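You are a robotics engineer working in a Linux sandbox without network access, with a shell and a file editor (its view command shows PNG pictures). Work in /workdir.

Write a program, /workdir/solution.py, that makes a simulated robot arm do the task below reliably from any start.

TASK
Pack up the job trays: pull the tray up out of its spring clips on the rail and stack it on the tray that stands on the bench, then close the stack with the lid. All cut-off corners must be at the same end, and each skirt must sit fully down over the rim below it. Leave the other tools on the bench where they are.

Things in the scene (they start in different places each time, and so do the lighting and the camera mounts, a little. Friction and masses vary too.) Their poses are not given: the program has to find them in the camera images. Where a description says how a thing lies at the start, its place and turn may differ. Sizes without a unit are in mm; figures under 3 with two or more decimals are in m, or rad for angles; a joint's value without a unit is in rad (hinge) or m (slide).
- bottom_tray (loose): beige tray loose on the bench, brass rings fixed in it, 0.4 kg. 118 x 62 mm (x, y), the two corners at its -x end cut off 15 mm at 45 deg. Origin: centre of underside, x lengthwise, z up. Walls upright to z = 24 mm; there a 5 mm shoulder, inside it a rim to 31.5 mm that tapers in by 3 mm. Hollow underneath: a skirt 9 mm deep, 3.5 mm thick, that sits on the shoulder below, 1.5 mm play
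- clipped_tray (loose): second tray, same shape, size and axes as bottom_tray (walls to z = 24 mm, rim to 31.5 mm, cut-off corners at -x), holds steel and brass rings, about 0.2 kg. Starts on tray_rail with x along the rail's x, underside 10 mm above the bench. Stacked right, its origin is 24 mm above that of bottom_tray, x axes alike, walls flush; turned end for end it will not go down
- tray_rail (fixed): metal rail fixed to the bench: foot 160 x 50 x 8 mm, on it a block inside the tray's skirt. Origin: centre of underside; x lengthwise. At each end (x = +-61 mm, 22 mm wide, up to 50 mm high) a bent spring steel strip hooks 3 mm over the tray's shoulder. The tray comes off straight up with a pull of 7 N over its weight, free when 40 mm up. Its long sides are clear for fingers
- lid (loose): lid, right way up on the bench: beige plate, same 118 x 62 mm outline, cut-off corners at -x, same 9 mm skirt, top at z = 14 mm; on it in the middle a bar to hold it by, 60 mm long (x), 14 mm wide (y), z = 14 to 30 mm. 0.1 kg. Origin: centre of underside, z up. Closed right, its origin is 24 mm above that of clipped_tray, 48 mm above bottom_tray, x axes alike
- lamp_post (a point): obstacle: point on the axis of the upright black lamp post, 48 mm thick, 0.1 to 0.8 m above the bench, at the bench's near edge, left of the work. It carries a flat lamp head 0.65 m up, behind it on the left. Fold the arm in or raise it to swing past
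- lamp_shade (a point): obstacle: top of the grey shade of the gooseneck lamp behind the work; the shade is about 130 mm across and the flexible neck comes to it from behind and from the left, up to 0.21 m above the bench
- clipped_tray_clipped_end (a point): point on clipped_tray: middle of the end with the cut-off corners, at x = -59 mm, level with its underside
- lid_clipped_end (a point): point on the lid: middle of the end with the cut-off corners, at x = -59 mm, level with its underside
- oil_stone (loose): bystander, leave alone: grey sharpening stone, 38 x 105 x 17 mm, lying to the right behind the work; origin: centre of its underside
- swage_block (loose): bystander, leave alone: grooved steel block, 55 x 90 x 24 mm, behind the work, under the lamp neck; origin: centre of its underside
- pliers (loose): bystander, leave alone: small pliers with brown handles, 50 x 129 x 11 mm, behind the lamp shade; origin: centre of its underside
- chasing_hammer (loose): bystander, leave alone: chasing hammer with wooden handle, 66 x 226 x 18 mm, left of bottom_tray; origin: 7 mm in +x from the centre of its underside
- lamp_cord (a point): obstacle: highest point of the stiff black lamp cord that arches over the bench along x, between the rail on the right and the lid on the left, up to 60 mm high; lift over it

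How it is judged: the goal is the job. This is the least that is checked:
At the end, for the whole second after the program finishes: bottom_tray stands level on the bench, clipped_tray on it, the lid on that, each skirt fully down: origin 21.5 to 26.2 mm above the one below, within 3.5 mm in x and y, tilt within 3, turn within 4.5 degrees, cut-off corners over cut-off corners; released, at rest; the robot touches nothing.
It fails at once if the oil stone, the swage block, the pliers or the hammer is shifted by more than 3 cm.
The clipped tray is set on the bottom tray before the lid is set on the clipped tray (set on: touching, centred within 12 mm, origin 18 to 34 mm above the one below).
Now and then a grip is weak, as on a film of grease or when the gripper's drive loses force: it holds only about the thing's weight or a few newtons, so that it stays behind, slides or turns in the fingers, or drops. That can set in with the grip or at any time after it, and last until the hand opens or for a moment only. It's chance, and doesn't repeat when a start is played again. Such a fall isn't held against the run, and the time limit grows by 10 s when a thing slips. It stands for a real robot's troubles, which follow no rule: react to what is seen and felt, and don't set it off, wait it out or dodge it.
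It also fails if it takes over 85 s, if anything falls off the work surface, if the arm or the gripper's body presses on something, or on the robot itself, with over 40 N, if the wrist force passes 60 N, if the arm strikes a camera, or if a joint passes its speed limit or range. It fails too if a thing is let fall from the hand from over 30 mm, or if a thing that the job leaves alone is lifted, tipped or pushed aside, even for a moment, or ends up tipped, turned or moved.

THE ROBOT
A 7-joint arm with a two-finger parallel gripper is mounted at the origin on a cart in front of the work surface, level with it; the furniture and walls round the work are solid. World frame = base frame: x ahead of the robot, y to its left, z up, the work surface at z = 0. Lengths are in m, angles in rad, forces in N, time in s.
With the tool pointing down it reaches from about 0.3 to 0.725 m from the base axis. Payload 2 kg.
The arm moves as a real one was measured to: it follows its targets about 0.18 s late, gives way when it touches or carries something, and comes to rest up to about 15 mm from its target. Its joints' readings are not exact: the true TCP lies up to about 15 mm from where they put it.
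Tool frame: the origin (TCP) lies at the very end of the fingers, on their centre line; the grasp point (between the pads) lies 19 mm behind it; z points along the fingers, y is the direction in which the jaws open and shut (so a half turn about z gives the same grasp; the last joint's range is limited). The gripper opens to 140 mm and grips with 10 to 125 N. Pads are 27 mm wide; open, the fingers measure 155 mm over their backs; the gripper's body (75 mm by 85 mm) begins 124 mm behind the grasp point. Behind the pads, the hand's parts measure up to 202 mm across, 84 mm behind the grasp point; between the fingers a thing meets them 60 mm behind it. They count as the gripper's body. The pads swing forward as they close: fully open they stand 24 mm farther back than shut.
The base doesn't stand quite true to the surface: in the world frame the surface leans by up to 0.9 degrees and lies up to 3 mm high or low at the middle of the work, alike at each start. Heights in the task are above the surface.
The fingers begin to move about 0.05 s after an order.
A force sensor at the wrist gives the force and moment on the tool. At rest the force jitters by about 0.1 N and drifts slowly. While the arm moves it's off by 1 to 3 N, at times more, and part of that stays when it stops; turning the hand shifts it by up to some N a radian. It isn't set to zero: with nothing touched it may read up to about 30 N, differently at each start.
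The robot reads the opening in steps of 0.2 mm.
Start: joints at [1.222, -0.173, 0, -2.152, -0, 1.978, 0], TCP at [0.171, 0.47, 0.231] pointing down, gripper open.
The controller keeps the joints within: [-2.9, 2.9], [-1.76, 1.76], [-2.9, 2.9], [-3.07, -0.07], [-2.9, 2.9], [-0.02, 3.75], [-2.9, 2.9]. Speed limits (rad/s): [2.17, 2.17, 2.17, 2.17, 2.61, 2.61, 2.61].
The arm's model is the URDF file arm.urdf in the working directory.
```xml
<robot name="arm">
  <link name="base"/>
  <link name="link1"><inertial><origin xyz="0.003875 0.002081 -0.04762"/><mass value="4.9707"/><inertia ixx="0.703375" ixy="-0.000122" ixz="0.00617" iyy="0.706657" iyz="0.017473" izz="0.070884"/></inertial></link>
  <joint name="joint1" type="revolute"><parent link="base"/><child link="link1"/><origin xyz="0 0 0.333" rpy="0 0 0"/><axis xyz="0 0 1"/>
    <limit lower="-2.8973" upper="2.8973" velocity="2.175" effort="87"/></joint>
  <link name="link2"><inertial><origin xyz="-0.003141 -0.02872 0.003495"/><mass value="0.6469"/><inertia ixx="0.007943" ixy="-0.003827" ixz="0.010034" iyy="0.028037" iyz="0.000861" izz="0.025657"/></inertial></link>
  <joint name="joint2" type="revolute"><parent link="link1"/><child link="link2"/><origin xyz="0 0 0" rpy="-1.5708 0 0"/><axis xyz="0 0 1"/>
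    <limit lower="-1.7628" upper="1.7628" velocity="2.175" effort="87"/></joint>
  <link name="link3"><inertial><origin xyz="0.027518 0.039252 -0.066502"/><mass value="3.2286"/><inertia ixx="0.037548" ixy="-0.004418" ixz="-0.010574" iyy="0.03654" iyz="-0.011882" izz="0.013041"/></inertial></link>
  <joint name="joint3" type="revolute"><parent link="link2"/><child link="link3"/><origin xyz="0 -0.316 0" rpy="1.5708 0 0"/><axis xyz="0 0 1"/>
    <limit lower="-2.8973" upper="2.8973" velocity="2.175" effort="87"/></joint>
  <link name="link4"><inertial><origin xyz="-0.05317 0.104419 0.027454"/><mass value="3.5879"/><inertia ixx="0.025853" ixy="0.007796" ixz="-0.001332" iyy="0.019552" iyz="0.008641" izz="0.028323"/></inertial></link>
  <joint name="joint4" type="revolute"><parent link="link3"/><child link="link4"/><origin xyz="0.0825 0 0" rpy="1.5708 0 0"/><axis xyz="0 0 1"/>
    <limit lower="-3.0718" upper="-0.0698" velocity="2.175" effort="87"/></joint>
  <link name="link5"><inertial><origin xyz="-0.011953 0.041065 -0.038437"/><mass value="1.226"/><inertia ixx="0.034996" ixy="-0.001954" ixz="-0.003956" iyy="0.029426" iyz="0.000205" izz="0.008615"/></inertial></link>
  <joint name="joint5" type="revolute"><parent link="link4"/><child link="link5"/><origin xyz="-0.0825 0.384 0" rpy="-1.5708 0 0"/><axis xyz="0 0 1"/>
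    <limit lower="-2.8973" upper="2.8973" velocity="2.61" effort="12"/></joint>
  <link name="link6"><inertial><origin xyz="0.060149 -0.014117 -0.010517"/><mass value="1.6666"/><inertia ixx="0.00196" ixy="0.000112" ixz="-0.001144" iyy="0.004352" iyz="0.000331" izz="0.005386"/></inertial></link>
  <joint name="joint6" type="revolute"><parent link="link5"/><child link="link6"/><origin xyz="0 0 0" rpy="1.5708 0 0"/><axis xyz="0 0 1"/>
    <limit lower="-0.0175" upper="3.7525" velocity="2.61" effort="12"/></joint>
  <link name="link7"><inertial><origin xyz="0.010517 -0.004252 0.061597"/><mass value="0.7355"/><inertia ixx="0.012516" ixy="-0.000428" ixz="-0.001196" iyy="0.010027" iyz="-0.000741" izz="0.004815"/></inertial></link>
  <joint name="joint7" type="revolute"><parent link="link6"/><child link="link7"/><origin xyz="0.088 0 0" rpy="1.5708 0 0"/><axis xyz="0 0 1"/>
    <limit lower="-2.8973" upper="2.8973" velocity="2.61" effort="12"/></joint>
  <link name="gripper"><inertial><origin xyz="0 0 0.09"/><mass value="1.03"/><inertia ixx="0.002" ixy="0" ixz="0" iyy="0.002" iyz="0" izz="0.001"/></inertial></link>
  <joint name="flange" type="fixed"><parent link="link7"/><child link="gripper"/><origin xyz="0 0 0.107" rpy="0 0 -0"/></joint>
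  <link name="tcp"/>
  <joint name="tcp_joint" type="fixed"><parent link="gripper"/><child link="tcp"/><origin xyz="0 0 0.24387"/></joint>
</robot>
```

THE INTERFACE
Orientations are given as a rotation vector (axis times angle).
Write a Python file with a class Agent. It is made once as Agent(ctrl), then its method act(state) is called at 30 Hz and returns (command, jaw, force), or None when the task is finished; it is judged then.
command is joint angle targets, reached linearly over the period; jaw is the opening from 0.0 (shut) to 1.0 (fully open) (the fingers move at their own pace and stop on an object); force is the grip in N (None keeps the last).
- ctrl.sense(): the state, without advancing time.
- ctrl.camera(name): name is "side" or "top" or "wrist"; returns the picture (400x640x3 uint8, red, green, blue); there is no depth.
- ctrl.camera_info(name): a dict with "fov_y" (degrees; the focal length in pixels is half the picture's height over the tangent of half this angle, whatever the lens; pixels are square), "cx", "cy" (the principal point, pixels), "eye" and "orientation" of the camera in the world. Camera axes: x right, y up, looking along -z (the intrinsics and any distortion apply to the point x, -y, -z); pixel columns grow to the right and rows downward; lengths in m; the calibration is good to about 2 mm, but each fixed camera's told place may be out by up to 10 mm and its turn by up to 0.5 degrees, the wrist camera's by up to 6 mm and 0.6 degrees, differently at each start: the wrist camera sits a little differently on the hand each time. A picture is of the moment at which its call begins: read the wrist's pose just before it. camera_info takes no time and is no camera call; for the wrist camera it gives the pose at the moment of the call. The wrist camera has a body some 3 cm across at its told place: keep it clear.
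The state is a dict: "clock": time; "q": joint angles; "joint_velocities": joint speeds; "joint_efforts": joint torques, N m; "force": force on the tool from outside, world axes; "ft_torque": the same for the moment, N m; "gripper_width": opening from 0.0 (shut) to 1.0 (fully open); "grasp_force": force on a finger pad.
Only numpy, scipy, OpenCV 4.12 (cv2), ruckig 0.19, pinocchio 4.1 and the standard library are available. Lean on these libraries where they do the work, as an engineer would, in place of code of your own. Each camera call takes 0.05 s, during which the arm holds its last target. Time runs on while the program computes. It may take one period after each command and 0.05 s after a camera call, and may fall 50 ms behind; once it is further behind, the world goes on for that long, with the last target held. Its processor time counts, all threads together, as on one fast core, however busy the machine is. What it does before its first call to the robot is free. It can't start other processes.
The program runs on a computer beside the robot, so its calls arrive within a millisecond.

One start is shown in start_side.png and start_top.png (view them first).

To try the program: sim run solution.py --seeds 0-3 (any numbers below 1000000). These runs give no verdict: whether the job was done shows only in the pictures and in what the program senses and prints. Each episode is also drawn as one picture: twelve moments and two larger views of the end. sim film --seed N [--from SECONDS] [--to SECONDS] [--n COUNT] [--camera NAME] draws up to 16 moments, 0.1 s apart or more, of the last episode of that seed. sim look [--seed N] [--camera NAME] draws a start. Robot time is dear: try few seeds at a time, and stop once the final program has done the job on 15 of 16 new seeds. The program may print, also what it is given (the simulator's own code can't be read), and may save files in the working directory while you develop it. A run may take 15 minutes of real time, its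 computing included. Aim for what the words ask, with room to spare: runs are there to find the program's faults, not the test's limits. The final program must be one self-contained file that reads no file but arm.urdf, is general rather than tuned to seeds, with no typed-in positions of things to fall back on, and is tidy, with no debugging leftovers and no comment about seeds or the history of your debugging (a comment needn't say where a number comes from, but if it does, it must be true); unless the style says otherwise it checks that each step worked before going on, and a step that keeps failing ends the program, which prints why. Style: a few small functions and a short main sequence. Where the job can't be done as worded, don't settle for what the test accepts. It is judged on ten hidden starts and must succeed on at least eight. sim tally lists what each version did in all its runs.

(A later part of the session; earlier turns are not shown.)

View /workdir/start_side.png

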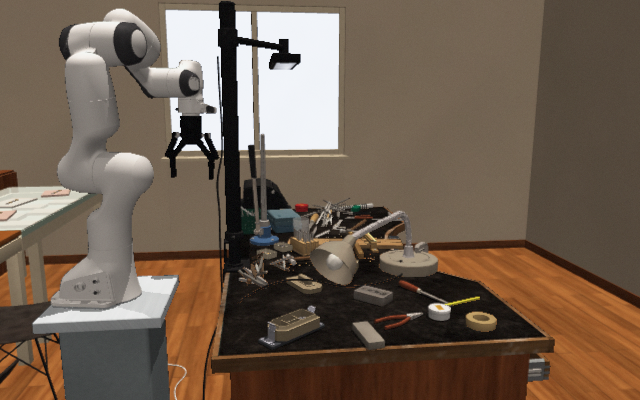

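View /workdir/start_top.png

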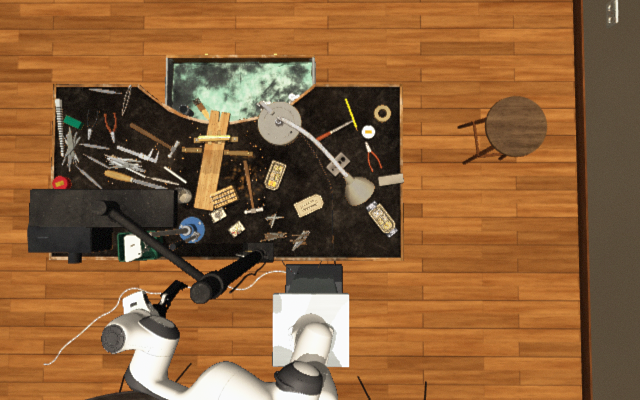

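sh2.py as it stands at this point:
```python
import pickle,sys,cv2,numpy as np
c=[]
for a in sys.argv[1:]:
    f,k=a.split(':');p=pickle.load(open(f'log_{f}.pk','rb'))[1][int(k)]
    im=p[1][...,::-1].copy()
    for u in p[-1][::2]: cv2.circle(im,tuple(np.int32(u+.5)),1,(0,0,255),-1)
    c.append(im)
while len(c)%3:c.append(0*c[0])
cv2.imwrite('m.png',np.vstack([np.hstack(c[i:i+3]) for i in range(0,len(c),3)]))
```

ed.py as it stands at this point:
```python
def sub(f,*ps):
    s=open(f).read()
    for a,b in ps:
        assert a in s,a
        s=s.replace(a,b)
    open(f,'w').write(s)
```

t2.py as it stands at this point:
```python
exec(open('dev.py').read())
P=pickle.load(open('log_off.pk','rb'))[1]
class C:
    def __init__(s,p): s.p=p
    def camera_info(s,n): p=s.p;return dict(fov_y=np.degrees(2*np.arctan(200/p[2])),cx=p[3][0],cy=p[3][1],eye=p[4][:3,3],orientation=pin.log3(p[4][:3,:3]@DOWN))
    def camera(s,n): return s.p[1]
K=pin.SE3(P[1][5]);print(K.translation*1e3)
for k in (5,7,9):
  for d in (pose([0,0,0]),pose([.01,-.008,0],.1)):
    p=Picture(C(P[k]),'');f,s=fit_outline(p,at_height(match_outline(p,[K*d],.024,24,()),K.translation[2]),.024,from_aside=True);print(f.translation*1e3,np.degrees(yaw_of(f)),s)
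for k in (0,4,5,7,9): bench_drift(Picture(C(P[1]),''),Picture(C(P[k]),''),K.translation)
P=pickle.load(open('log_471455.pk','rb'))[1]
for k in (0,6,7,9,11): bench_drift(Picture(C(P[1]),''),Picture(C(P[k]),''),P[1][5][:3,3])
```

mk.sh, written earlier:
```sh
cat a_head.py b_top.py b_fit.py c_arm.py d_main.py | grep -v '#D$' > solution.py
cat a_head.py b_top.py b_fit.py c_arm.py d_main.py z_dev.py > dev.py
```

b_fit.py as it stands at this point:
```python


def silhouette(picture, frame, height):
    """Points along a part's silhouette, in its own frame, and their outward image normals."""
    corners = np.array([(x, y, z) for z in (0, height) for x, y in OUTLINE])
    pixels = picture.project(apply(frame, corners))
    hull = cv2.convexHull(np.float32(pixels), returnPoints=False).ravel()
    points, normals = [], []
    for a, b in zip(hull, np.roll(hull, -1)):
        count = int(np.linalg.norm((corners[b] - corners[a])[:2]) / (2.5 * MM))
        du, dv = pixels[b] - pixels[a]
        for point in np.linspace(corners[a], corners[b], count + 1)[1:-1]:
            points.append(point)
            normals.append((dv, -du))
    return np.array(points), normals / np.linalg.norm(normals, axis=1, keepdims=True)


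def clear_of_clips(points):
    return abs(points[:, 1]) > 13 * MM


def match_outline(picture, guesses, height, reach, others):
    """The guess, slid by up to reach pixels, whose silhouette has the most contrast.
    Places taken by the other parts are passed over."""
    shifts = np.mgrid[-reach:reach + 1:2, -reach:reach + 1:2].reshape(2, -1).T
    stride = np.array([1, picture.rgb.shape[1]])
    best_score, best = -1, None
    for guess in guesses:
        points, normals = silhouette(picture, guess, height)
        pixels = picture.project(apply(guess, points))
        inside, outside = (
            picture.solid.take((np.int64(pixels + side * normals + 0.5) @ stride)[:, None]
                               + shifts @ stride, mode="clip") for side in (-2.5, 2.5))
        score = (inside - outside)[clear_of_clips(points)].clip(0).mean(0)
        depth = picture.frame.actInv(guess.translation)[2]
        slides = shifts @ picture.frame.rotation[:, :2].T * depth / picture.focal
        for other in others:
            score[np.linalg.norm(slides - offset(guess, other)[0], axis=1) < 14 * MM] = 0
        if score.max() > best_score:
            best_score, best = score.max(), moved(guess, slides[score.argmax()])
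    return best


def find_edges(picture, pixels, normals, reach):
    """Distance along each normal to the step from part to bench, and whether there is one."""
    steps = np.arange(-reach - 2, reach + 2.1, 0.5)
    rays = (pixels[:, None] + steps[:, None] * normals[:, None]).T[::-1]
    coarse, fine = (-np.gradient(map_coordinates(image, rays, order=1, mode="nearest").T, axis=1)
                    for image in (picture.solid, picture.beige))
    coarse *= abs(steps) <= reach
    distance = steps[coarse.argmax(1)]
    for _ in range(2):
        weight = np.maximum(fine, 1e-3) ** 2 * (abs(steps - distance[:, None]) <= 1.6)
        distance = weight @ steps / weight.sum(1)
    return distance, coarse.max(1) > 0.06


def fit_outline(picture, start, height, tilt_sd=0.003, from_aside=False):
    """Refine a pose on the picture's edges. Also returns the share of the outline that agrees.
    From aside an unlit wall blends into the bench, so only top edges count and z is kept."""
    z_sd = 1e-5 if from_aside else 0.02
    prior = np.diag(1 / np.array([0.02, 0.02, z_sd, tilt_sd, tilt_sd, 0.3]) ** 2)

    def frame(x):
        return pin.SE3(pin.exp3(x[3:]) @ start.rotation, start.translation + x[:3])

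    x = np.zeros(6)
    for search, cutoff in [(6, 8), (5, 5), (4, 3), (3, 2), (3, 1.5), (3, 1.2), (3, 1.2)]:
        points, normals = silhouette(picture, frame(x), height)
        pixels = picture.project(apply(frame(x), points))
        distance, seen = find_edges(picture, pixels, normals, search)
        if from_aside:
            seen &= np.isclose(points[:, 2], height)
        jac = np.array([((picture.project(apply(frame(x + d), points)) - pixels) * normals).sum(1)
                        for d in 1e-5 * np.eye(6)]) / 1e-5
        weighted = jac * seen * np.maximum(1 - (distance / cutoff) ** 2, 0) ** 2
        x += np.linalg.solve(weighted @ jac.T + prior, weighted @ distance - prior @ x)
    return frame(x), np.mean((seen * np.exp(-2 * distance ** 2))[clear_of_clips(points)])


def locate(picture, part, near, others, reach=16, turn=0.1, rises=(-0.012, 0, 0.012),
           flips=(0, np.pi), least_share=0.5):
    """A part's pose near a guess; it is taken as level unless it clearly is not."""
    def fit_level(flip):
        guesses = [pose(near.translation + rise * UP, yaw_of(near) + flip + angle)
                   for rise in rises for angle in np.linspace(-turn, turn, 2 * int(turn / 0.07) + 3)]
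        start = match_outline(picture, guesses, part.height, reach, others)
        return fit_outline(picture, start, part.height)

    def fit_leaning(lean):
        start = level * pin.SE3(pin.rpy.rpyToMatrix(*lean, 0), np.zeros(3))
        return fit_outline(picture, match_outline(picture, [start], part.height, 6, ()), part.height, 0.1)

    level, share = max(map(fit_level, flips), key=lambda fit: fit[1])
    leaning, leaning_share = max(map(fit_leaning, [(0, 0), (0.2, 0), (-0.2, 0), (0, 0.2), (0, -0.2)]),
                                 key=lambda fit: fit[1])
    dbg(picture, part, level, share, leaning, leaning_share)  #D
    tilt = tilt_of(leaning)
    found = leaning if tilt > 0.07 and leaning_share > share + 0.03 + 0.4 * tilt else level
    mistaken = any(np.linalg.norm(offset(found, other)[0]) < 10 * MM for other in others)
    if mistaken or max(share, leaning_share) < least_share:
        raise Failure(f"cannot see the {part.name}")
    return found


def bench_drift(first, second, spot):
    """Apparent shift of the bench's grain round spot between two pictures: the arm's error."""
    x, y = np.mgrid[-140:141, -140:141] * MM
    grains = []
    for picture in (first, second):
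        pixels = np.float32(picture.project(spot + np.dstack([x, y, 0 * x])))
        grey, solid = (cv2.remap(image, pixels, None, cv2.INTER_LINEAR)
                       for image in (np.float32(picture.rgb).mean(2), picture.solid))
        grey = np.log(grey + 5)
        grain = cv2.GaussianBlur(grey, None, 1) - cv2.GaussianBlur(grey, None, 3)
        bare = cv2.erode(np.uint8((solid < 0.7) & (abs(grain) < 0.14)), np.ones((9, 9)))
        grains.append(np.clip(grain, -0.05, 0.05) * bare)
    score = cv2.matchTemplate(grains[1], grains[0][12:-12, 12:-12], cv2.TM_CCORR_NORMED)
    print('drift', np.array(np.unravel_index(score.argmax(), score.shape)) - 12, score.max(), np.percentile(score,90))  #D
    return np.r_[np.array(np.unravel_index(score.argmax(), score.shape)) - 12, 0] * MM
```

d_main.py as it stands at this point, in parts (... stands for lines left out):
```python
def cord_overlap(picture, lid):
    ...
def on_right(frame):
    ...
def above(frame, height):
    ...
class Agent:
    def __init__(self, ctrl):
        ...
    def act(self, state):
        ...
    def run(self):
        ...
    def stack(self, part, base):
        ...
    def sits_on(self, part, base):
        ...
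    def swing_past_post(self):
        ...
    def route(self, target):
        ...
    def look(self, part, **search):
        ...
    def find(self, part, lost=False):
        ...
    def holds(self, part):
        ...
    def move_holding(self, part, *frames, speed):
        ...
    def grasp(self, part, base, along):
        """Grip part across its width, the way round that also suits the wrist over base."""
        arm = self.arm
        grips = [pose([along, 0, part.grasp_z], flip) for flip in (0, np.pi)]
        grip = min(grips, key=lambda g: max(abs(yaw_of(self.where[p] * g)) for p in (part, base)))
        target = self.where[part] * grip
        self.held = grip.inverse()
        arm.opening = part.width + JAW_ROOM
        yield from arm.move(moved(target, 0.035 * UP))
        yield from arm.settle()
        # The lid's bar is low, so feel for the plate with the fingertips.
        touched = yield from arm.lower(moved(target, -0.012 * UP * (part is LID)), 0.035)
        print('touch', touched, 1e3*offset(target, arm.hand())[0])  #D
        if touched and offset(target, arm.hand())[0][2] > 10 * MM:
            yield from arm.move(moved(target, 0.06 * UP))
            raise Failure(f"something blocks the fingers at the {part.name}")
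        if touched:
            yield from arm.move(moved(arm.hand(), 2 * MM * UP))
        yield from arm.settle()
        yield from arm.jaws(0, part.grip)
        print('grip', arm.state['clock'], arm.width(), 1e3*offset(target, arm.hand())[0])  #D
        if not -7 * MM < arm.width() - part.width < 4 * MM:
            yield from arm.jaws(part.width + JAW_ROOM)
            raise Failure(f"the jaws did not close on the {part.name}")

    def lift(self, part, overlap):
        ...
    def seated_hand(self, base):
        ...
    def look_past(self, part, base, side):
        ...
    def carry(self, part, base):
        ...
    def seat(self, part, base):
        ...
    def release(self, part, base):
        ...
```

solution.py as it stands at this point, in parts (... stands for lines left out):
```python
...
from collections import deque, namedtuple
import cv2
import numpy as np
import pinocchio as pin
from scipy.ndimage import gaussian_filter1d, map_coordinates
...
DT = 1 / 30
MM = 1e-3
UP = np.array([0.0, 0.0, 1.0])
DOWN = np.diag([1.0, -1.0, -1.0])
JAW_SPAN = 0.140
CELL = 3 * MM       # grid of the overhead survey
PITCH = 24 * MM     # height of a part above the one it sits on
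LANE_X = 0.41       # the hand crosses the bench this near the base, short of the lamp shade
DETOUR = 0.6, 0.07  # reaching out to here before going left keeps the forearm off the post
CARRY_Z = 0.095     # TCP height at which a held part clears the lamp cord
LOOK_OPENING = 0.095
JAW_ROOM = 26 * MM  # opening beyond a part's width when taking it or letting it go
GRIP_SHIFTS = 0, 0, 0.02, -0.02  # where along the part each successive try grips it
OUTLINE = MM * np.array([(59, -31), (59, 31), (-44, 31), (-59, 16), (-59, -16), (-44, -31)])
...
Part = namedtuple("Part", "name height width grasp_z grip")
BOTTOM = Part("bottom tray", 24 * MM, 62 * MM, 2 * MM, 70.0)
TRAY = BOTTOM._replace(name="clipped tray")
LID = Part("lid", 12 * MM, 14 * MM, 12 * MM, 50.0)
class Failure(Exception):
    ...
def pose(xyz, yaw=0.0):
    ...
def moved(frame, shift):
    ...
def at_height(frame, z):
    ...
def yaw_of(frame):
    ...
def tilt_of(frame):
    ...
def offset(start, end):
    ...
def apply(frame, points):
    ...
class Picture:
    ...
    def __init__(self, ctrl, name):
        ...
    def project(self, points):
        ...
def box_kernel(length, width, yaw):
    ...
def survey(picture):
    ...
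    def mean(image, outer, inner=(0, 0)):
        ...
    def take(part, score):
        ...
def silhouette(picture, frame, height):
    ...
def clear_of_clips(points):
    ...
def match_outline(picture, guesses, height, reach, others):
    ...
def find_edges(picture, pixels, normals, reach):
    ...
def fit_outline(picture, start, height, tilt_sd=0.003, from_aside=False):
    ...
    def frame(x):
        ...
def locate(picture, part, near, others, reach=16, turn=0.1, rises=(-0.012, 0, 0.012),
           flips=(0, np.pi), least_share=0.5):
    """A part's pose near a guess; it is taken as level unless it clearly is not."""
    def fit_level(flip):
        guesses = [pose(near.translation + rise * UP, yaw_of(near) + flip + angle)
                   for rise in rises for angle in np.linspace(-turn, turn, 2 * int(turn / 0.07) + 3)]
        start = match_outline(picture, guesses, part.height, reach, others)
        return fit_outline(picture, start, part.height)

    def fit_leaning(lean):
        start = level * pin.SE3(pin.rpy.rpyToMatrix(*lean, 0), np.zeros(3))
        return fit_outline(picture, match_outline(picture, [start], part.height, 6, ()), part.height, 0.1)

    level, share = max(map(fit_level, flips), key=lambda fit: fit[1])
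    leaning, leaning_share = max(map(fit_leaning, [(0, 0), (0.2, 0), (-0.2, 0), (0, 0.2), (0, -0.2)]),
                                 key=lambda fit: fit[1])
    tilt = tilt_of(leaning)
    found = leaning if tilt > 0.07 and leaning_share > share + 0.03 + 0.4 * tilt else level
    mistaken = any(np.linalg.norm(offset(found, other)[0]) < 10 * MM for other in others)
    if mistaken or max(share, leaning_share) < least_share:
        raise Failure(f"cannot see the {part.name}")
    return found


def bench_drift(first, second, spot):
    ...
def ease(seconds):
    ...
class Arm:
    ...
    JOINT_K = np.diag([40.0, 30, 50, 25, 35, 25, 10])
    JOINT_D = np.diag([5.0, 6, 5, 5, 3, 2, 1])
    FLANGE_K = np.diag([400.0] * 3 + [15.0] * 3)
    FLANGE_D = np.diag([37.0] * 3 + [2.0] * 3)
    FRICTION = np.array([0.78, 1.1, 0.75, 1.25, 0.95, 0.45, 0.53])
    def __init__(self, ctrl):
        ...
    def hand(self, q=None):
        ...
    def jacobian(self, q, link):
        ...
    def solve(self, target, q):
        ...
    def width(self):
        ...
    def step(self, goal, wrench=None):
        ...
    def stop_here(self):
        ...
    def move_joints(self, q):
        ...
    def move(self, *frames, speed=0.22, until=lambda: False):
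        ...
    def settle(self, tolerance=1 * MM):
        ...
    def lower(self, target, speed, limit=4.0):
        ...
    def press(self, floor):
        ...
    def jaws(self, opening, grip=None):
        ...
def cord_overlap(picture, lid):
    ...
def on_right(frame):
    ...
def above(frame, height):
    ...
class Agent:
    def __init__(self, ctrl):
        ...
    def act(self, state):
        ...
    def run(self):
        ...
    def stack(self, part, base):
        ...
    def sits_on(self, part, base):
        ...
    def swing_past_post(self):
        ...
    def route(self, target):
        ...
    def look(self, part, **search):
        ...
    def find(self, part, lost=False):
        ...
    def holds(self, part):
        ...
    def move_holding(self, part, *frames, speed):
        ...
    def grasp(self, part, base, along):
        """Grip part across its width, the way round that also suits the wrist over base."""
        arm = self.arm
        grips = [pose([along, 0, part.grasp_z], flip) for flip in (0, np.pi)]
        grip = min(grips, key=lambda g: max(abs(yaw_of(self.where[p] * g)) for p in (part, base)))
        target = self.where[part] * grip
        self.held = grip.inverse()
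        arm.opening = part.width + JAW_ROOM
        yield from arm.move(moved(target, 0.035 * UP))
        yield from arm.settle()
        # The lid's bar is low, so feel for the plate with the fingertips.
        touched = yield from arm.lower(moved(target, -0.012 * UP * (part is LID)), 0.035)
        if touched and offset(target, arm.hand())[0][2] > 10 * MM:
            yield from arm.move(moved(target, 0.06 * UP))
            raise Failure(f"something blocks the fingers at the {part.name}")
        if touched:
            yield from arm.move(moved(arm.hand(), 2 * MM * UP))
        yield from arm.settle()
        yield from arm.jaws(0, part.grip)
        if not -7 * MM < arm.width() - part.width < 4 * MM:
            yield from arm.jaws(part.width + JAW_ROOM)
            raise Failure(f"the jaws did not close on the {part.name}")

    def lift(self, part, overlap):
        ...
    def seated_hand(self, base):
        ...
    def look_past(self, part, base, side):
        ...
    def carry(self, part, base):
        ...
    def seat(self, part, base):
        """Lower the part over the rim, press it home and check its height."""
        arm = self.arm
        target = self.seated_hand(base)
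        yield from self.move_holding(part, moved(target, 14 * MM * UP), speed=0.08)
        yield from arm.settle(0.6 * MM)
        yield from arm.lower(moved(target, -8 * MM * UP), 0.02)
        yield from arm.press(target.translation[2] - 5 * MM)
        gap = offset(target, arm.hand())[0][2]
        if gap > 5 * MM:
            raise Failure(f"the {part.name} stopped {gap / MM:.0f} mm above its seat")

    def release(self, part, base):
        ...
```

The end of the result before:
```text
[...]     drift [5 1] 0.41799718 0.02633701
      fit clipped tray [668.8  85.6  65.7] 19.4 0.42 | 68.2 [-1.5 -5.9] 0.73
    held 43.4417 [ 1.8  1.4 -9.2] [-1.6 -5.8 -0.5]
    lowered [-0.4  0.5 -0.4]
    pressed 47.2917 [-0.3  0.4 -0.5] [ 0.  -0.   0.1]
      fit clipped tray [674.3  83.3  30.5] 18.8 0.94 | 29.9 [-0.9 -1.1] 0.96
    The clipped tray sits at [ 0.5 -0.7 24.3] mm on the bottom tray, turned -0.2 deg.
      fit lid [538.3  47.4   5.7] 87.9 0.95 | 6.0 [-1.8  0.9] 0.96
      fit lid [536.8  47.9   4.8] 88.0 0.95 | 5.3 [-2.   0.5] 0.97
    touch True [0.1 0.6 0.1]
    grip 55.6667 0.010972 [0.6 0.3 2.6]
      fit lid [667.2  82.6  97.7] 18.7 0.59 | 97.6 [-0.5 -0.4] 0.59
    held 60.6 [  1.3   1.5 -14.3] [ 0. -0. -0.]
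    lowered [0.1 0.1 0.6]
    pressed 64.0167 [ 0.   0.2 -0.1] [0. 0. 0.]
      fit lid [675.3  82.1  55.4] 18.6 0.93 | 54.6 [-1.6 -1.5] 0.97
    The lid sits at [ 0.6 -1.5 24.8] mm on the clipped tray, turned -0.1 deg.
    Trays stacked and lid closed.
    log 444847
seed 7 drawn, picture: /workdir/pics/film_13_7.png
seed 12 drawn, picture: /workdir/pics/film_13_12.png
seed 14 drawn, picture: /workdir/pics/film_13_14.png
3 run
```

```bash
cd /workdir; cp log_467325.pk log_lost.pk; python3 sh2.py 467325:4 467325:5 467325:6
```

View /workdir/m.png

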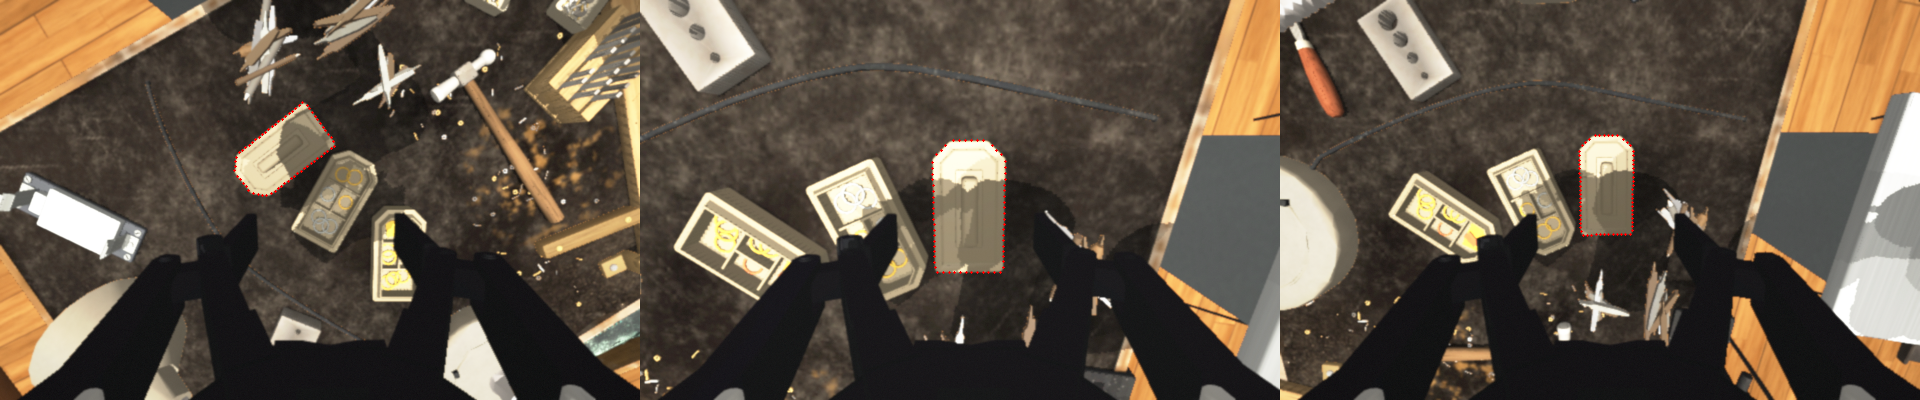

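```bash
cd /workdir; python3 - <<'E'
from ed import sub
sub('b_fit.py',('''            score[np.linalg.norm(slides - offset(guess, other)[0], axis=1) < 14 * MM] = 0
''','''            dx, dy, dz = (slides + offset(other, guess)[0]).T
            score[(np.hypot(dx, dy) < 45 * MM) & (dz < 16 * MM)] = 0
'''),
('''        depth = picture.frame.actInv(guess.translation)[2]
        slides = shifts @ picture.frame.rotation[:, :2].T * depth / picture.focal
''','''        places = picture.on_plane(picture.project(guess.translation) + shifts, guess.translation[2])
'''),('(slides + offset(other, guess)[0]).T','(places - other.translation).T'),
('moved(guess, slides[score.argmax()])','pin.SE3(guess.rotation, places[score.argmax()])'))
open('a_head.py','a').write('''
    def on_plane(self, pixels, z):
        """World points at height z that are seen at these pixels."""
        rays = np.c_[(pixels - self.centre) / self.focal, np.ones(len(pixels))] @ self.frame.rotation.T
        eye = self.frame.translation
        return eye + rays * (z - eye[2]) / rays[:, 2:]
''')
sub('d_main.py',('        arm.opening = part.width + JAW_ROOM\n','        arm.opening = part.width + (0.6 if along else 1) * JAW_ROOM\n'))
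E
sh mk.sh; cat dev.py z_fault.py > fault.py; sed -i '/^K=/,$d' t2.py; cat >> t2.py <<'E'
P=pickle.load(open('log_lost.pk','rb'))[1];p=Picture(C(P[4]),'')
locate(p,TRAY,pose(p.on_plane(np.array([[320,185.]]),.007)[0]),[pin.SE3(P[1][5]),pose([.47,.0,0])],reach=70,turn=1.55,rises=(0,.02,.045),least_share=.3)
E
python3 t2.py && sim run fault.py --seeds 7,11
```

```text
  fit clipped tray [574.4  36.6   4.8] -53.7 0.91 | 4.9 [ 1.1 -2.2] 0.95
seed 7: ran (62.79 s, 1.89 s of it while the program computed)
  peaks (forces smoothed over 0.04 s; joint_speed as a share of its limit): {'wrist_N': 12.39, 'joint_speed': 0.71}
  printed:
      fit bottom tray [671.4  74.2   7.5] -24.3 0.95 | 7.1 [-0.2 -1.2] 0.96
      fit bottom tray [669.9  74.6   7. ] -24.1 0.94 | 6.1 [ 0.6 -1.6] 0.95
      fit clipped tray [ 446.4 -264.6   13.3] 37.9 0.83 | 12.7 [-4.6  2.7] 0.85
      fit clipped tray [ 445.9 -265.5   12.3] 38.1 0.91 | 12.7 [-1.6  0.6] 0.91
    touch False [ 0.1 -0.6  0.5]
    grip 17.625 0.058658 [-0.6  0.6  0.8]
    Try 1: the clipped tray slipped out of the fingers
      fit clipped tray [574.4  36.6   4.8] -53.7 0.90 | 4.8 [ 1.3 -2.4] 0.95
      fit clipped tray [571.   37.3   5.4] -53.7 0.94 | 5.3 [ 0.9 -0.3] 0.94
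    touch False [0.3 0.7 0.4]
    grip 29.7667 0.058658 [0.6 0.7 1.1]
      fit bottom tray [674.4  73.8   7. ] -25.1 0.46 | 7.0 [ 0. -0.] 0.00
    drift [5 0] 0.4127171 0.036073823
      fit clipped tray [660.7  77.4  74.3] -24.8 0.68 | 73.8 [ 1.5 -1.2] 0.75
    held 35.25 [-2.  -0.8 -3.7] [-0.1  0.1  0.2]
    lowered [ 0.   0.1 -0.3]
    pressed 39.6 [ 0.3  0.1 -0.4] [-0.1 -0.  -0. ]
      fit clipped tray [670.5  72.8  31.5] -24.9 0.92 | 30.6 [ 0.3 -1.7] 0.94
    The clipped tray sits at [ 1.4 -0.4 24.5] mm on the bottom tray, turned 0.2 deg.
      fit lid [493.    6.5   5.9] 102.7 0.96 | 6.8 [0.  1.6] 0.97
      fit lid [492.4   7.    5.4] 102.8 0.95 | 5.8 [-1.4  0.5] 0.97
    touch True [ 0.1  0.2 -1.4]
    grip 50.2917 0.011183 [0.4 0.1 1. ]
      fit lid [663.4  74.8  99.2] -24.6 0.57 | 99.8 [5.  1.1] 0.59
    held 56.425 [  0.9  -0.9 -13.4] [0.  0.  0.4]
    lowered [0.2 0.5 1.5]
    pressed 59.8083 [-0.3  0.3 -0.4] [0.  0.1 0. ]
      fit lid [671.8  71.3  56.4] -25.0 0.91 | 55.8 [-0.2 -1.6] 0.93
    The lid sits at [ 1.8 -0.9 24.9] mm on the clipped tray, turned -0.1 deg.
    Trays stacked and lid closed.
    log 467325
seed 11: ran (54.57 s, 1.78 s of it while the program computed)
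  peaks (forces smoothed over 0.04 s; joint_speed as a share of its limit): {'wrist_N': 14.9, 'joint_speed': 0.57}
  printed:
      fit bottom tray [635.3  85.9   4.5] -16.5 0.85 | 2.2 [10.7 -2.9] 0.84
      fit bottom tray [634.1  85.4   3.7] -16.4 0.92 | 3.6 [ 0.3 -0.1] 0.93
      fit clipped tray [ 476.1 -291.8   13.9] 8.9 0.76 | 7.2 [-14.   -3.3] 0.83
      fit clipped tray [ 473.2 -294.    10.3] 9.0 0.89 | 10.6 [0.3 1. ] 0.90
    touch False [ 0.2 -0.5  0.5]
    grip 17.325 0.058869000000000005 [ 0.4 -0.4  1.1]
    Try 1: the clipped tray slipped out of the fingers
      fit clipped tray [649.  133.   17.3] -11.3 0.40 | 20.0 [-26.7   0.9] 0.52
      fit clipped tray [648.7 136.3  15.1] -11.4 0.39 | 19.6 [-29.6  -0.9] 0.55
    touch True [-0.2 -0.   6.2]
    grip 30.5333 0.05696999999999999 [ 0.9 -3.8 12.1]
      fit bottom tray [639.7  88.4   3.7] -16.2 0.48 | 3.7 [ 0. -0.] 0.00
    drift [4 1] 0.43365476 0.027383357
      fit clipped tray [625.2  95.   60.3] -16.9 0.50 | 57.5 [-16.8  -1.7] 0.57
    held 34.8167 [ -4.3   3.6 -14.1] [-0.3  0.  -0.8]
    lowered [ 0.3 -0.1 17. ]
    pressed 38.5 [ 0.2 -0.2 16.8] [-0.  -0.1  0. ]
    Try 2: the clipped tray stopped 17 mm above its seat
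      fit bottom tray [639.8  88.2   3.7] -16.2 0.47 | 3.7 [-0.  0.] 0.00
    drift [5 1] 0.41580585 0.027720258
      fit clipped tray [628.1  88.7  72.5] -16.2 0.44 | 69.8 [-16.6  -1.7] 0.57
    held 42.1167 [ -2.4   3.5 -14.2] [-0.3  0.  -0.8]
    lowered [ 0.5  0.1 16.8]
    pressed 45.8667 [ 0.4  0.1 16.6] [ 0.  -0.1  0. ]
    Try 3: the clipped tray stopped 17 mm above its seat
      fit bottom tray [639.8  88.2   3.7] -16.2 0.48 | 3.7 [0. 0.] 0.00
    drift [5 1] 0.42063028 0.027195146
      fit clipped tray [624.5  89.6  72.9] -16.1 0.50 | 70.0 [-16.3  -1.7] 0.57
    held 49.4833 [ -4.    3.5 -13.9] [-0.4  0.  -0.7]
    lowered [ 0.5  0.2 17.1]
    pressed 53.2667 [ 0.3 -0.1 16.8] [ 0.  -0.1  0. ]
    Try 4: the clipped tray stopped 17 mm above its seat
    Stopped: the clipped tray could not be stacked in 4 tries
    log 444426
seed 7 drawn, picture: /workdir/pics/film_15_7.png
seed 11 drawn, picture: /workdir/pics/film_15_11.png
2 run
```

```bash
cd /workdir; python3 - <<'E'
from ed import sub
sub('b_fit.py',('share + 0.03 + 0.4 * tilt','share * (1.06 + 0.45 * tilt)'),
('''    leaning, leaning_share = max(map(fit_leaning, [(0, 0), (0.2, 0), (-0.2, 0), (0, 0.2), (0, -0.2)]),
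                                 key=lambda fit: fit[1])''','''    leans = [(roll, 0) for roll in (0, 0.2, -0.2, 0.45, -0.45)] + [(0, 0.2), (0, -0.2)]
    leaning, leaning_share = max(map(fit_leaning, leans), key=lambda fit: fit[1])'''))
sub('d_main.py',('''        self.held = grip.inverse()
''','''        angles = np.clip(pin.rpy.matrixToRpy(target.rotation), [-0.3, -0.3, -4], [0.3, 0.3, 4])
        target.rotation = pin.rpy.rpyToMatrix(angles)
        self.held = grip.inverse()
'''),('''        if gap > 5 * MM:
            raise Failure(f"the {part.name} stopped {gap / MM:.0f} mm above its seat")''','''        # Stopping higher than the rim means a skewed grip: release() lets go and reports that.
        if 5 * MM < gap < 10 * MM:
            raise Failure(f"the {part.name} stands on the rim")'''))
E
sh mk.sh; cat dev.py z_fault.py > fault.py; sim run fault.py --seeds 11; sim run solution.py --seeds 100-103
```

```text
seed 11: ran (62.97 s, 2.17 s of it while the program computed)
  peaks (forces smoothed over 0.04 s; joint_speed as a share of its limit): {'wrist_N': 9.55, 'joint_speed': 0.63}
  printed:
      fit bottom tray [635.3  85.9   4.5] -16.5 0.85 | 4.6 [ 2.1 -1.3] 0.87
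      fit bottom tray [634.1  85.4   3.7] -16.4 0.93 | 3.6 [ 0.3 -0.1] 0.93
      fit clipped tray [ 476.1 -291.8   13.9] 8.9 0.76 | 7.3 [-13.9  -3.2] 0.83
      fit clipped tray [ 473.2 -294.    10.3] 9.0 0.88 | 10.7 [1.8 0.8] 0.89
    touch False [ 0.2 -0.5  0.5]
    grip 17.3417 0.058869000000000005 [ 0.4 -0.4  1.1]
    Try 1: the clipped tray slipped out of the fingers
      fit clipped tray [648.6 133.3  17. ] -11.1 0.40 | 19.5 [-30.2  -0.6] 0.57
      fit clipped tray [648.2 136.2  14.8] -11.1 0.38 | 18.7 [-31.7  -1.8] 0.58
    touch False [-0.1  0.8  0.6]
    grip 31.1417 0.06119 [-0.1  0.3  1.4]
      fit bottom tray [638.2  85.4   3.7] -17.2 0.48 | 3.7 [ 0. -0.] 0.00
    drift [4 1] 0.42132086 0.0208206
      fit clipped tray [625.2  91.   72.7] -16.9 0.57 | 71.3 [-13.9   0.9] 0.72
    held 35.5917 [-0.7  0.  -3.3] [-14.1   0.9   0.2]
    lowered [ 0.2 -0.9  2.5]
    pressed 39.675 [ 0.1 -1.   2.5] [-0.1  0.1 -0.3]
      fit clipped tray [634.4  83.2  28.1] -17.4 0.93 | 27.5 [ 0.4 -0.9] 0.94
    The clipped tray sits at [ 0.6 -1.1 24.3] mm on the bottom tray, turned -0.1 deg.
      fit lid [526.8 -51.9   1.8] 93.0 0.93 | 2.1 [-1.   0.6] 0.94
      fit lid [526.4 -51.8   1.7] 93.2 0.92 | 2.3 [-0.8  1. ] 0.94
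    touch True [ 0.7 -0.3  2.3]
    grip 49.6833 0.011183 [ 1.2 -0.   4.7]
      fit lid [628.7  87.9  92.8] -17.5 0.60 | 93.1 [-1.1  1. ] 0.61
    held 55.8167 [  1.2   3.1 -16.4] [ 0.1  0.1 -0.1]
    lowered [-0.6  0.2  0.6]
    pressed 59.9667 [-0.8 -0.1 -0.6] [-0.  -0.   0.2]
      fit lid [635.1  81.9  52.5] -17.3 0.96 | 52.2 [ 0.5 -0.7] 0.97
    The lid sits at [ 1.  -1.  24.5] mm on the clipped tray, turned 0.1 deg.
    Trays stacked and lid closed.
    log 444426
seed 11 drawn, picture: /workdir/pics/film_16_11.png
1 run
seed 100: ran (51.54 s, 1.06 s of it while the program computed)
  peaks (forces smoothed over 0.04 s; joint_speed as a share of its limit): {'wrist_N': 10.64, 'joint_speed': 0.68}
  printed:
    The clipped tray sits at [ 1.9 -0.5 23.7] mm on the bottom tray, turned -0.1 deg.
    The lid sits at [ 0.9 -1.2 24.5] mm on the clipped tray, turned 0.2 deg.
    Trays stacked and lid closed.
seed 101: ran (48.56 s, 1.04 s of it while the program computed)
  peaks (forces smoothed over 0.04 s; joint_speed as a share of its limit): {'wrist_N': 9.65, 'joint_speed': 0.64}
  printed:
    The clipped tray sits at [ 1.3 -1.2 24.1] mm on the bottom tray, turned -0.4 deg.
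    The lid sits at [ 1.6 -1.3 24.8] mm on the clipped tray, turned -0.2 deg.
    Trays stacked and lid closed.
seed 102: ran (50.28 s, 1.0 s of it while the program computed)
  peaks (forces smoothed over 0.04 s; joint_speed as a share of its limit): {'wrist_N': 10.9, 'joint_speed': 0.6}
  printed:
    The clipped tray sits at [ 1.4 -1.  23.4] mm on the bottom tray, turned -0.3 deg.
    The lid sits at [ 1.1 -1.9 25.1] mm on the clipped tray, turned -0.1 deg.
    Trays stacked and lid closed.
seed 103: ran (46.96 s, 0.94 s of it while the program computed)
  peaks (forces smoothed over 0.04 s; joint_speed as a share of its limit): {'wrist_N': 10.11, 'joint_speed': 0.6}
  printed:
    The clipped tray sits at [ 1.  -1.7 24. ] mm on the bottom tray, turned -0.3 deg.
    The lid sits at [ 1.1 -1.6 25. ] mm on the clipped tray, turned -0.0 deg.
    Trays stacked and lid closed.
seed 100 drawn, picture: /workdir/pics/film_20_100.png
seed 101 drawn, picture: /workdir/pics/film_20_101.png
seed 102 drawn, picture: /workdir/pics/film_20_102.png
seed 103 drawn, picture: /workdir/pics/film_20_103.png
4 run
```

```bash
cd /workdir; wc -l solution.py; grep -n 'dbg\|#D\|seed\|print(' solution.py; sed -n 1,40p solution.py; sed -n '/^def cord_overlap/,$p' solution.py
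```

View /workdir/pics/film_20_102.png

```text
599 solution.py
415:            print(f"Stopped: {why}")
424:        print("Trays stacked and lid closed.")
443:                print(f"Try {attempt + 1}: {why}")
448:        print(f"The {part.name} sits at {(on_base.translation / MM).round(1)} mm on the {base.name}, "
"""Stack the clipped tray on the bottom tray and close the stack with the lid."""
from collections import deque, namedtuple

import cv2
import numpy as np
import pinocchio as pin
from scipy.ndimage import gaussian_filter1d, map_coordinates

cv2.setNumThreads(1)

DT = 1 / 30
MM = 1e-3
UP = np.array([0.0, 0.0, 1.0])
DOWN = np.diag([1.0, -1.0, -1.0])
JAW_SPAN = 0.140
CELL = 3 * MM       # grid of the overhead survey
PITCH = 24 * MM     # height of a part above the one it sits on
LANE_X = 0.41       # the hand crosses the bench this near the base, short of the lamp shade
DETOUR = 0.6, 0.07  # reaching out to here before going left keeps the forearm off the post
CARRY_Z = 0.095     # TCP height at which a held part clears the lamp cord
LOOK_OPENING = 0.095
JAW_ROOM = 26 * MM  # opening beyond a part's width when taking it or letting it go
GRIP_SHIFTS = 0, 0, 0.02, -0.02  # where along the part each successive try grips it

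OUTLINE = MM * np.array([(59, -31), (59, 31), (-44, 31), (-59, 16), (-59, -16), (-44, -31)])
# Height at which the outline is seen, width where gripped, TCP height on the part, grip force.
Part = namedtuple("Part", "name height width grasp_z grip")
BOTTOM = Part("bottom tray", 24 * MM, 62 * MM, 2 * MM, 70.0)
TRAY = BOTTOM._replace(name="clipped tray")
LID = Part("lid", 12 * MM, 14 * MM, 12 * MM, 50.0)


class Failure(Exception):
    """A step that did not work."""


def pose(xyz, yaw=0.0):
    """Level frame at xyz, turned by yaw."""
    return pin.SE3(pin.rpy.rpyToMatrix(0.0, 0.0, float(yaw)), np.array(xyz, float))

def cord_overlap(picture, lid):
    """How far the lid's right-hand end reaches past a dark line (the cord) across its top."""
    along = np.arange(-56, 0) * MM
    side = np.sign(lid.rotation[1, 0])
    points = np.array([[(side * x, y, LID.height) for x in along] for y in (-0.022, 0.022)])
    levels = map_coordinates(picture.beige, picture.project(apply(lid, points)).T[::-1], order=1)
    dark = (levels < 0.4 * np.median(levels)).any(1)
    return along[dark].max() + 59 * MM if dark.any() else 0.0


def on_right(frame):
    """Whether frame is on the right-hand side of the bench, where the lamp shade hangs."""
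    return frame.translation[1] < -0.12


def above(frame, height):
    """Level hand pose over a part, with the camera inside its outline so that no wall shows."""
    yaw = (yaw_of(frame) + 1.0) % np.pi - 1.0
    return pose(frame.translation + height * UP, yaw) * pose([10 * MM, 0, 0])


class Agent:
    def __init__(self, ctrl):
        self.ctrl = ctrl
        self.arm = Arm(ctrl)
        self.where = {}             # latest pose of each part
        self.held = None            # pose of the gripped part in the hand frame
        self.base_touched = False   # a failed try may have shifted the stack
        self.bench_view = None      # picture from straight above the bottom tray
        self.script = self.run()

    def act(self, state):
        self.arm.state = state
        try:
            return next(self.script, None)
        except Failure as why:
            print(f"Stopped: {why}")
            return None

    def run(self):
        self.where = dict(zip((BOTTOM, TRAY, LID), survey(Picture(self.ctrl, "top"))))
        yield from self.swing_past_post()
        self.bench_view = yield from self.find(BOTTOM)
        yield from self.stack(TRAY, BOTTOM)
        yield from self.stack(LID, TRAY)
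        print("Trays stacked and lid closed.")

    def stack(self, part, base):
        """Put part on base, starting over from wherever it lies if a step fails."""
        self.base_touched = False
        for attempt, along in enumerate(GRIP_SHIFTS):
            try:
                if not self.holds(part):
                    picture = yield from self.find(part, lost=attempt > 0)
                    if self.sits_on(part, base):
                        break
                    overlap = cord_overlap(picture, self.where[part]) if part is LID else 0.0
                    yield from self.grasp(part, base, along)
                    yield from self.lift(part, overlap)
                yield from self.carry(part, base)
                yield from self.seat(part, base)
                yield from self.release(part, base)
                break
            except Failure as why:
                print(f"Try {attempt + 1}: {why}")
                self.base_touched |= np.hypot(*offset(self.arm.hand(), self.where[base])[0][:2]) < 0.2
        else:
            raise Failure(f"the {part.name} could not be stacked in {len(GRIP_SHIFTS)} tries")
        on_base = self.where[base].inverse() * self.where[part]
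        print(f"The {part.name} sits at {(on_base.translation / MM).round(1)} mm on the {base.name}, "
              f"turned {np.degrees(yaw_of(on_base)):.1f} deg.")

    def sits_on(self, part, base):
        """Whether part was last seen fully down on base, the right way round."""
        shift, turn = offset(self.where[base] * pose(PITCH * UP), self.where[part])
        return abs(shift[2]) < 2.8 * MM and np.hypot(*shift[:2]) < 6 * MM and np.linalg.norm(turn) < 0.07

    def swing_past_post(self):
        """Fold in, turn to face the bench, and reach out to the lane."""
        arm = self.arm
        arm.opening = LOOK_OPENING
        for turn in (arm.goal[0], 0.0):
            yield from arm.move_joints(np.array([turn, -1.15, 0, -2.72, 0, 1.57, 0]))
        yield from arm.move_joints(arm.solve(pose([LANE_X + 0.05, -0.02, 0.17]), arm.goal))

    def route(self, target):
        """Waypoints to target: up first, then round the lamp shade and the lamp post."""
        here = self.arm.hand(self.arm.goal)
        z = max(CARRY_Z, target.translation[2])
        right, left = sorted((here, target), key=lambda frame: frame.translation[1])
        via = [right]
        if on_right(right) and not on_right(left):
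            via.append(pose([min(right.translation[0], LANE_X), right.translation[1], z], yaw_of(right)))
            via.append(pose([LANE_X, -0.02, z], yaw_of(left)))
        if left.translation[1] > 0.1 and via[-1].translation[0] < DETOUR[0] - 0.03 < left.translation[0]:
            via.append(pose([*DETOUR, z], (yaw_of(via[-1]) + yaw_of(left)) / 2))
        via = via[1:] if right is here else via[:0:-1]
        return [moved(here, max(z - here.translation[2], 0) * UP), *via,
                moved(target, (z - target.translation[2]) * UP), target]

    def look(self, part, **search):
        """Measure where part is with the wrist camera."""
        yield from self.arm.settle()
        picture = Picture(self.ctrl, "wrist")
        others = [frame for other, frame in self.where.items() if other is not part]
        self.where[part] = locate(picture, part, self.where[part], others, **search)
        return picture

    def find(self, part, lost=False):
        """Look for part from a stand-off, then from close above. Returns the last picture."""
        arm = self.arm
        if arm.opening != LOOK_OPENING:
            yield from arm.jaws(LOOK_OPENING)
        view = above(self.where[part], 0.17 if lost else 0.12)
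        yield from arm.move(*self.route(moved(view, np.array([-0.04, 0, 0]) * on_right(view))))
        if lost:
            yield from self.look(part, reach=70, turn=1.55, rises=(0, 0.02, 0.045), least_share=0.3)
        else:
            yield from self.look(part, reach=50, turn=0.4, least_share=0.3)
        yield from arm.move(above(self.where[part], 0.07))
        return (yield from self.look(part, least_share=0.35 if lost else 0.5))

    def holds(self, part):
        return self.arm.opening == 0 and 0.6 * part.width < self.arm.width() < part.width + 0.012

    def move_holding(self, part, *frames, speed):
        """Move while watching the grip and keeping track of where the part is."""
        lost = yield from self.arm.move(*frames, speed=speed, until=lambda: not self.holds(part))
        self.where[part] = self.arm.hand() * self.held
        if lost:
            bench = self.where[BOTTOM].translation[2]
            self.where[part] = at_height(self.where[part], bench)
            raise Failure(f"the {part.name} slipped out of the fingers")

    def grasp(self, part, base, along):
        """Grip part across its width, the way round that also suits the wrist over base."""
        arm = self.arm
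        grips = [pose([along, 0, part.grasp_z], flip) for flip in (0, np.pi)]
        grip = min(grips, key=lambda g: max(abs(yaw_of(self.where[p] * g)) for p in (part, base)))
        target = self.where[part] * grip
        angles = np.clip(pin.rpy.matrixToRpy(target.rotation), [-0.3, -0.3, -4], [0.3, 0.3, 4])
        target.rotation = pin.rpy.rpyToMatrix(angles)
        self.held = grip.inverse()
        arm.opening = part.width + (0.6 if along else 1) * JAW_ROOM
        yield from arm.move(moved(target, 0.035 * UP))
        yield from arm.settle()
        # The lid's bar is low, so feel for the plate with the fingertips.
        touched = yield from arm.lower(moved(target, -0.012 * UP * (part is LID)), 0.035)
        if touched and offset(target, arm.hand())[0][2] > 10 * MM:
            yield from arm.move(moved(target, 0.06 * UP))
            raise Failure(f"something blocks the fingers at the {part.name}")
        if touched:
            yield from arm.move(moved(arm.hand(), 2 * MM * UP))
        yield from arm.settle()
        yield from arm.jaws(0, part.grip)
        if not -7 * MM < arm.width() - part.width < 4 * MM:
            yield from arm.jaws(part.width + JAW_ROOM)
            raise Failure(f"the jaws did not close on the {part.name}")

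    def lift(self, part, overlap):
        """Pull straight up, first drawing the part out from under the cord if need be."""
        start = self.arm.hand()
        if overlap:
            left = start.rotation[:, 0] * np.sign(start.rotation[1, 0])
            raised = moved(start, 8 * MM * UP)
            start = moved(raised, (overlap + 8 * MM) * left)
            yield from self.move_holding(part, raised, start, speed=0.06)
        yield from self.move_holding(part, moved(start, 0.05 * UP), speed=0.04)

    def seated_hand(self, base):
        """Where the hand is when the held part sits on base."""
        return self.where[base] * pose(PITCH * UP) * self.held.inverse()

    def look_past(self, part, base, side):
        """Measure base again, with the held part moved aside."""
        aside = self.seated_hand(base) * pose([0.02, 0.088 * side, 0.06])
        yield from self.move_holding(part, *self.route(aside), speed=0.18)
        yield from self.arm.settle()
        picture = Picture(self.ctrl, "wrist")
        known = self.where[base]
        start = at_height(match_outline(picture, [known], base.height, 24, ()), known.translation[2])
        found, share = fit_outline(picture, start, base.height, from_aside=True)
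        if share < 0.2:
            raise Failure(f"cannot see the {base.name}")
        drift = bench_drift(self.bench_view, picture, self.where[BOTTOM].translation)
        self.where[base] = moved(found, -drift)

    def carry(self, part, base):
        """Hover over base, hiding it from the camera, and measure how the part lies in the hand."""
        arm = self.arm
        hover = pose([-8 * MM, 0, 0.045])
        turned = np.cos(yaw_of(self.seated_hand(base)) - yaw_of(above(self.where[base], 0))) < 0
        if self.base_touched or turned:
            yield from self.look_past(part, base, -1 if turned else 1)
        yield from self.move_holding(part, *self.route(self.seated_hand(base) * hover), speed=0.18)
        yield from self.look(part, flips=[0], least_share=0.25)
        self.held = arm.hand().inverse() * self.where[part]

    def seat(self, part, base):
        """Lower the part over the rim, press it home and check its height."""
        arm = self.arm
        target = self.seated_hand(base)
        yield from self.move_holding(part, moved(target, 14 * MM * UP), speed=0.08)
        yield from arm.settle(0.6 * MM)
        yield from arm.lower(moved(target, -8 * MM * UP), 0.02)
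        yield from arm.press(target.translation[2] - 5 * MM)
        gap = offset(target, arm.hand())[0][2]
        # Stopping higher than the rim means a skewed grip: release() lets go and reports that.
        if 5 * MM < gap < 10 * MM:
            raise Failure(f"the {part.name} stands on the rim")

    def release(self, part, base):
        """Let go, rise, and check in the picture that the part sits fully down."""
        arm = self.arm
        self.where[part] = seat = self.where[base] * pose(PITCH * UP)
        yield from arm.jaws(part.width + JAW_ROOM)
        arm.opening = LOOK_OPENING
        yield from arm.move(moved(arm.hand(), 0.045 * UP), above(seat, 0.07), speed=0.12)
        yield from self.look(part, reach=30, turn=0.2)
        if not self.sits_on(part, base):
            raise Failure(f"the {part.name} does not sit right on the {base.name}")
```

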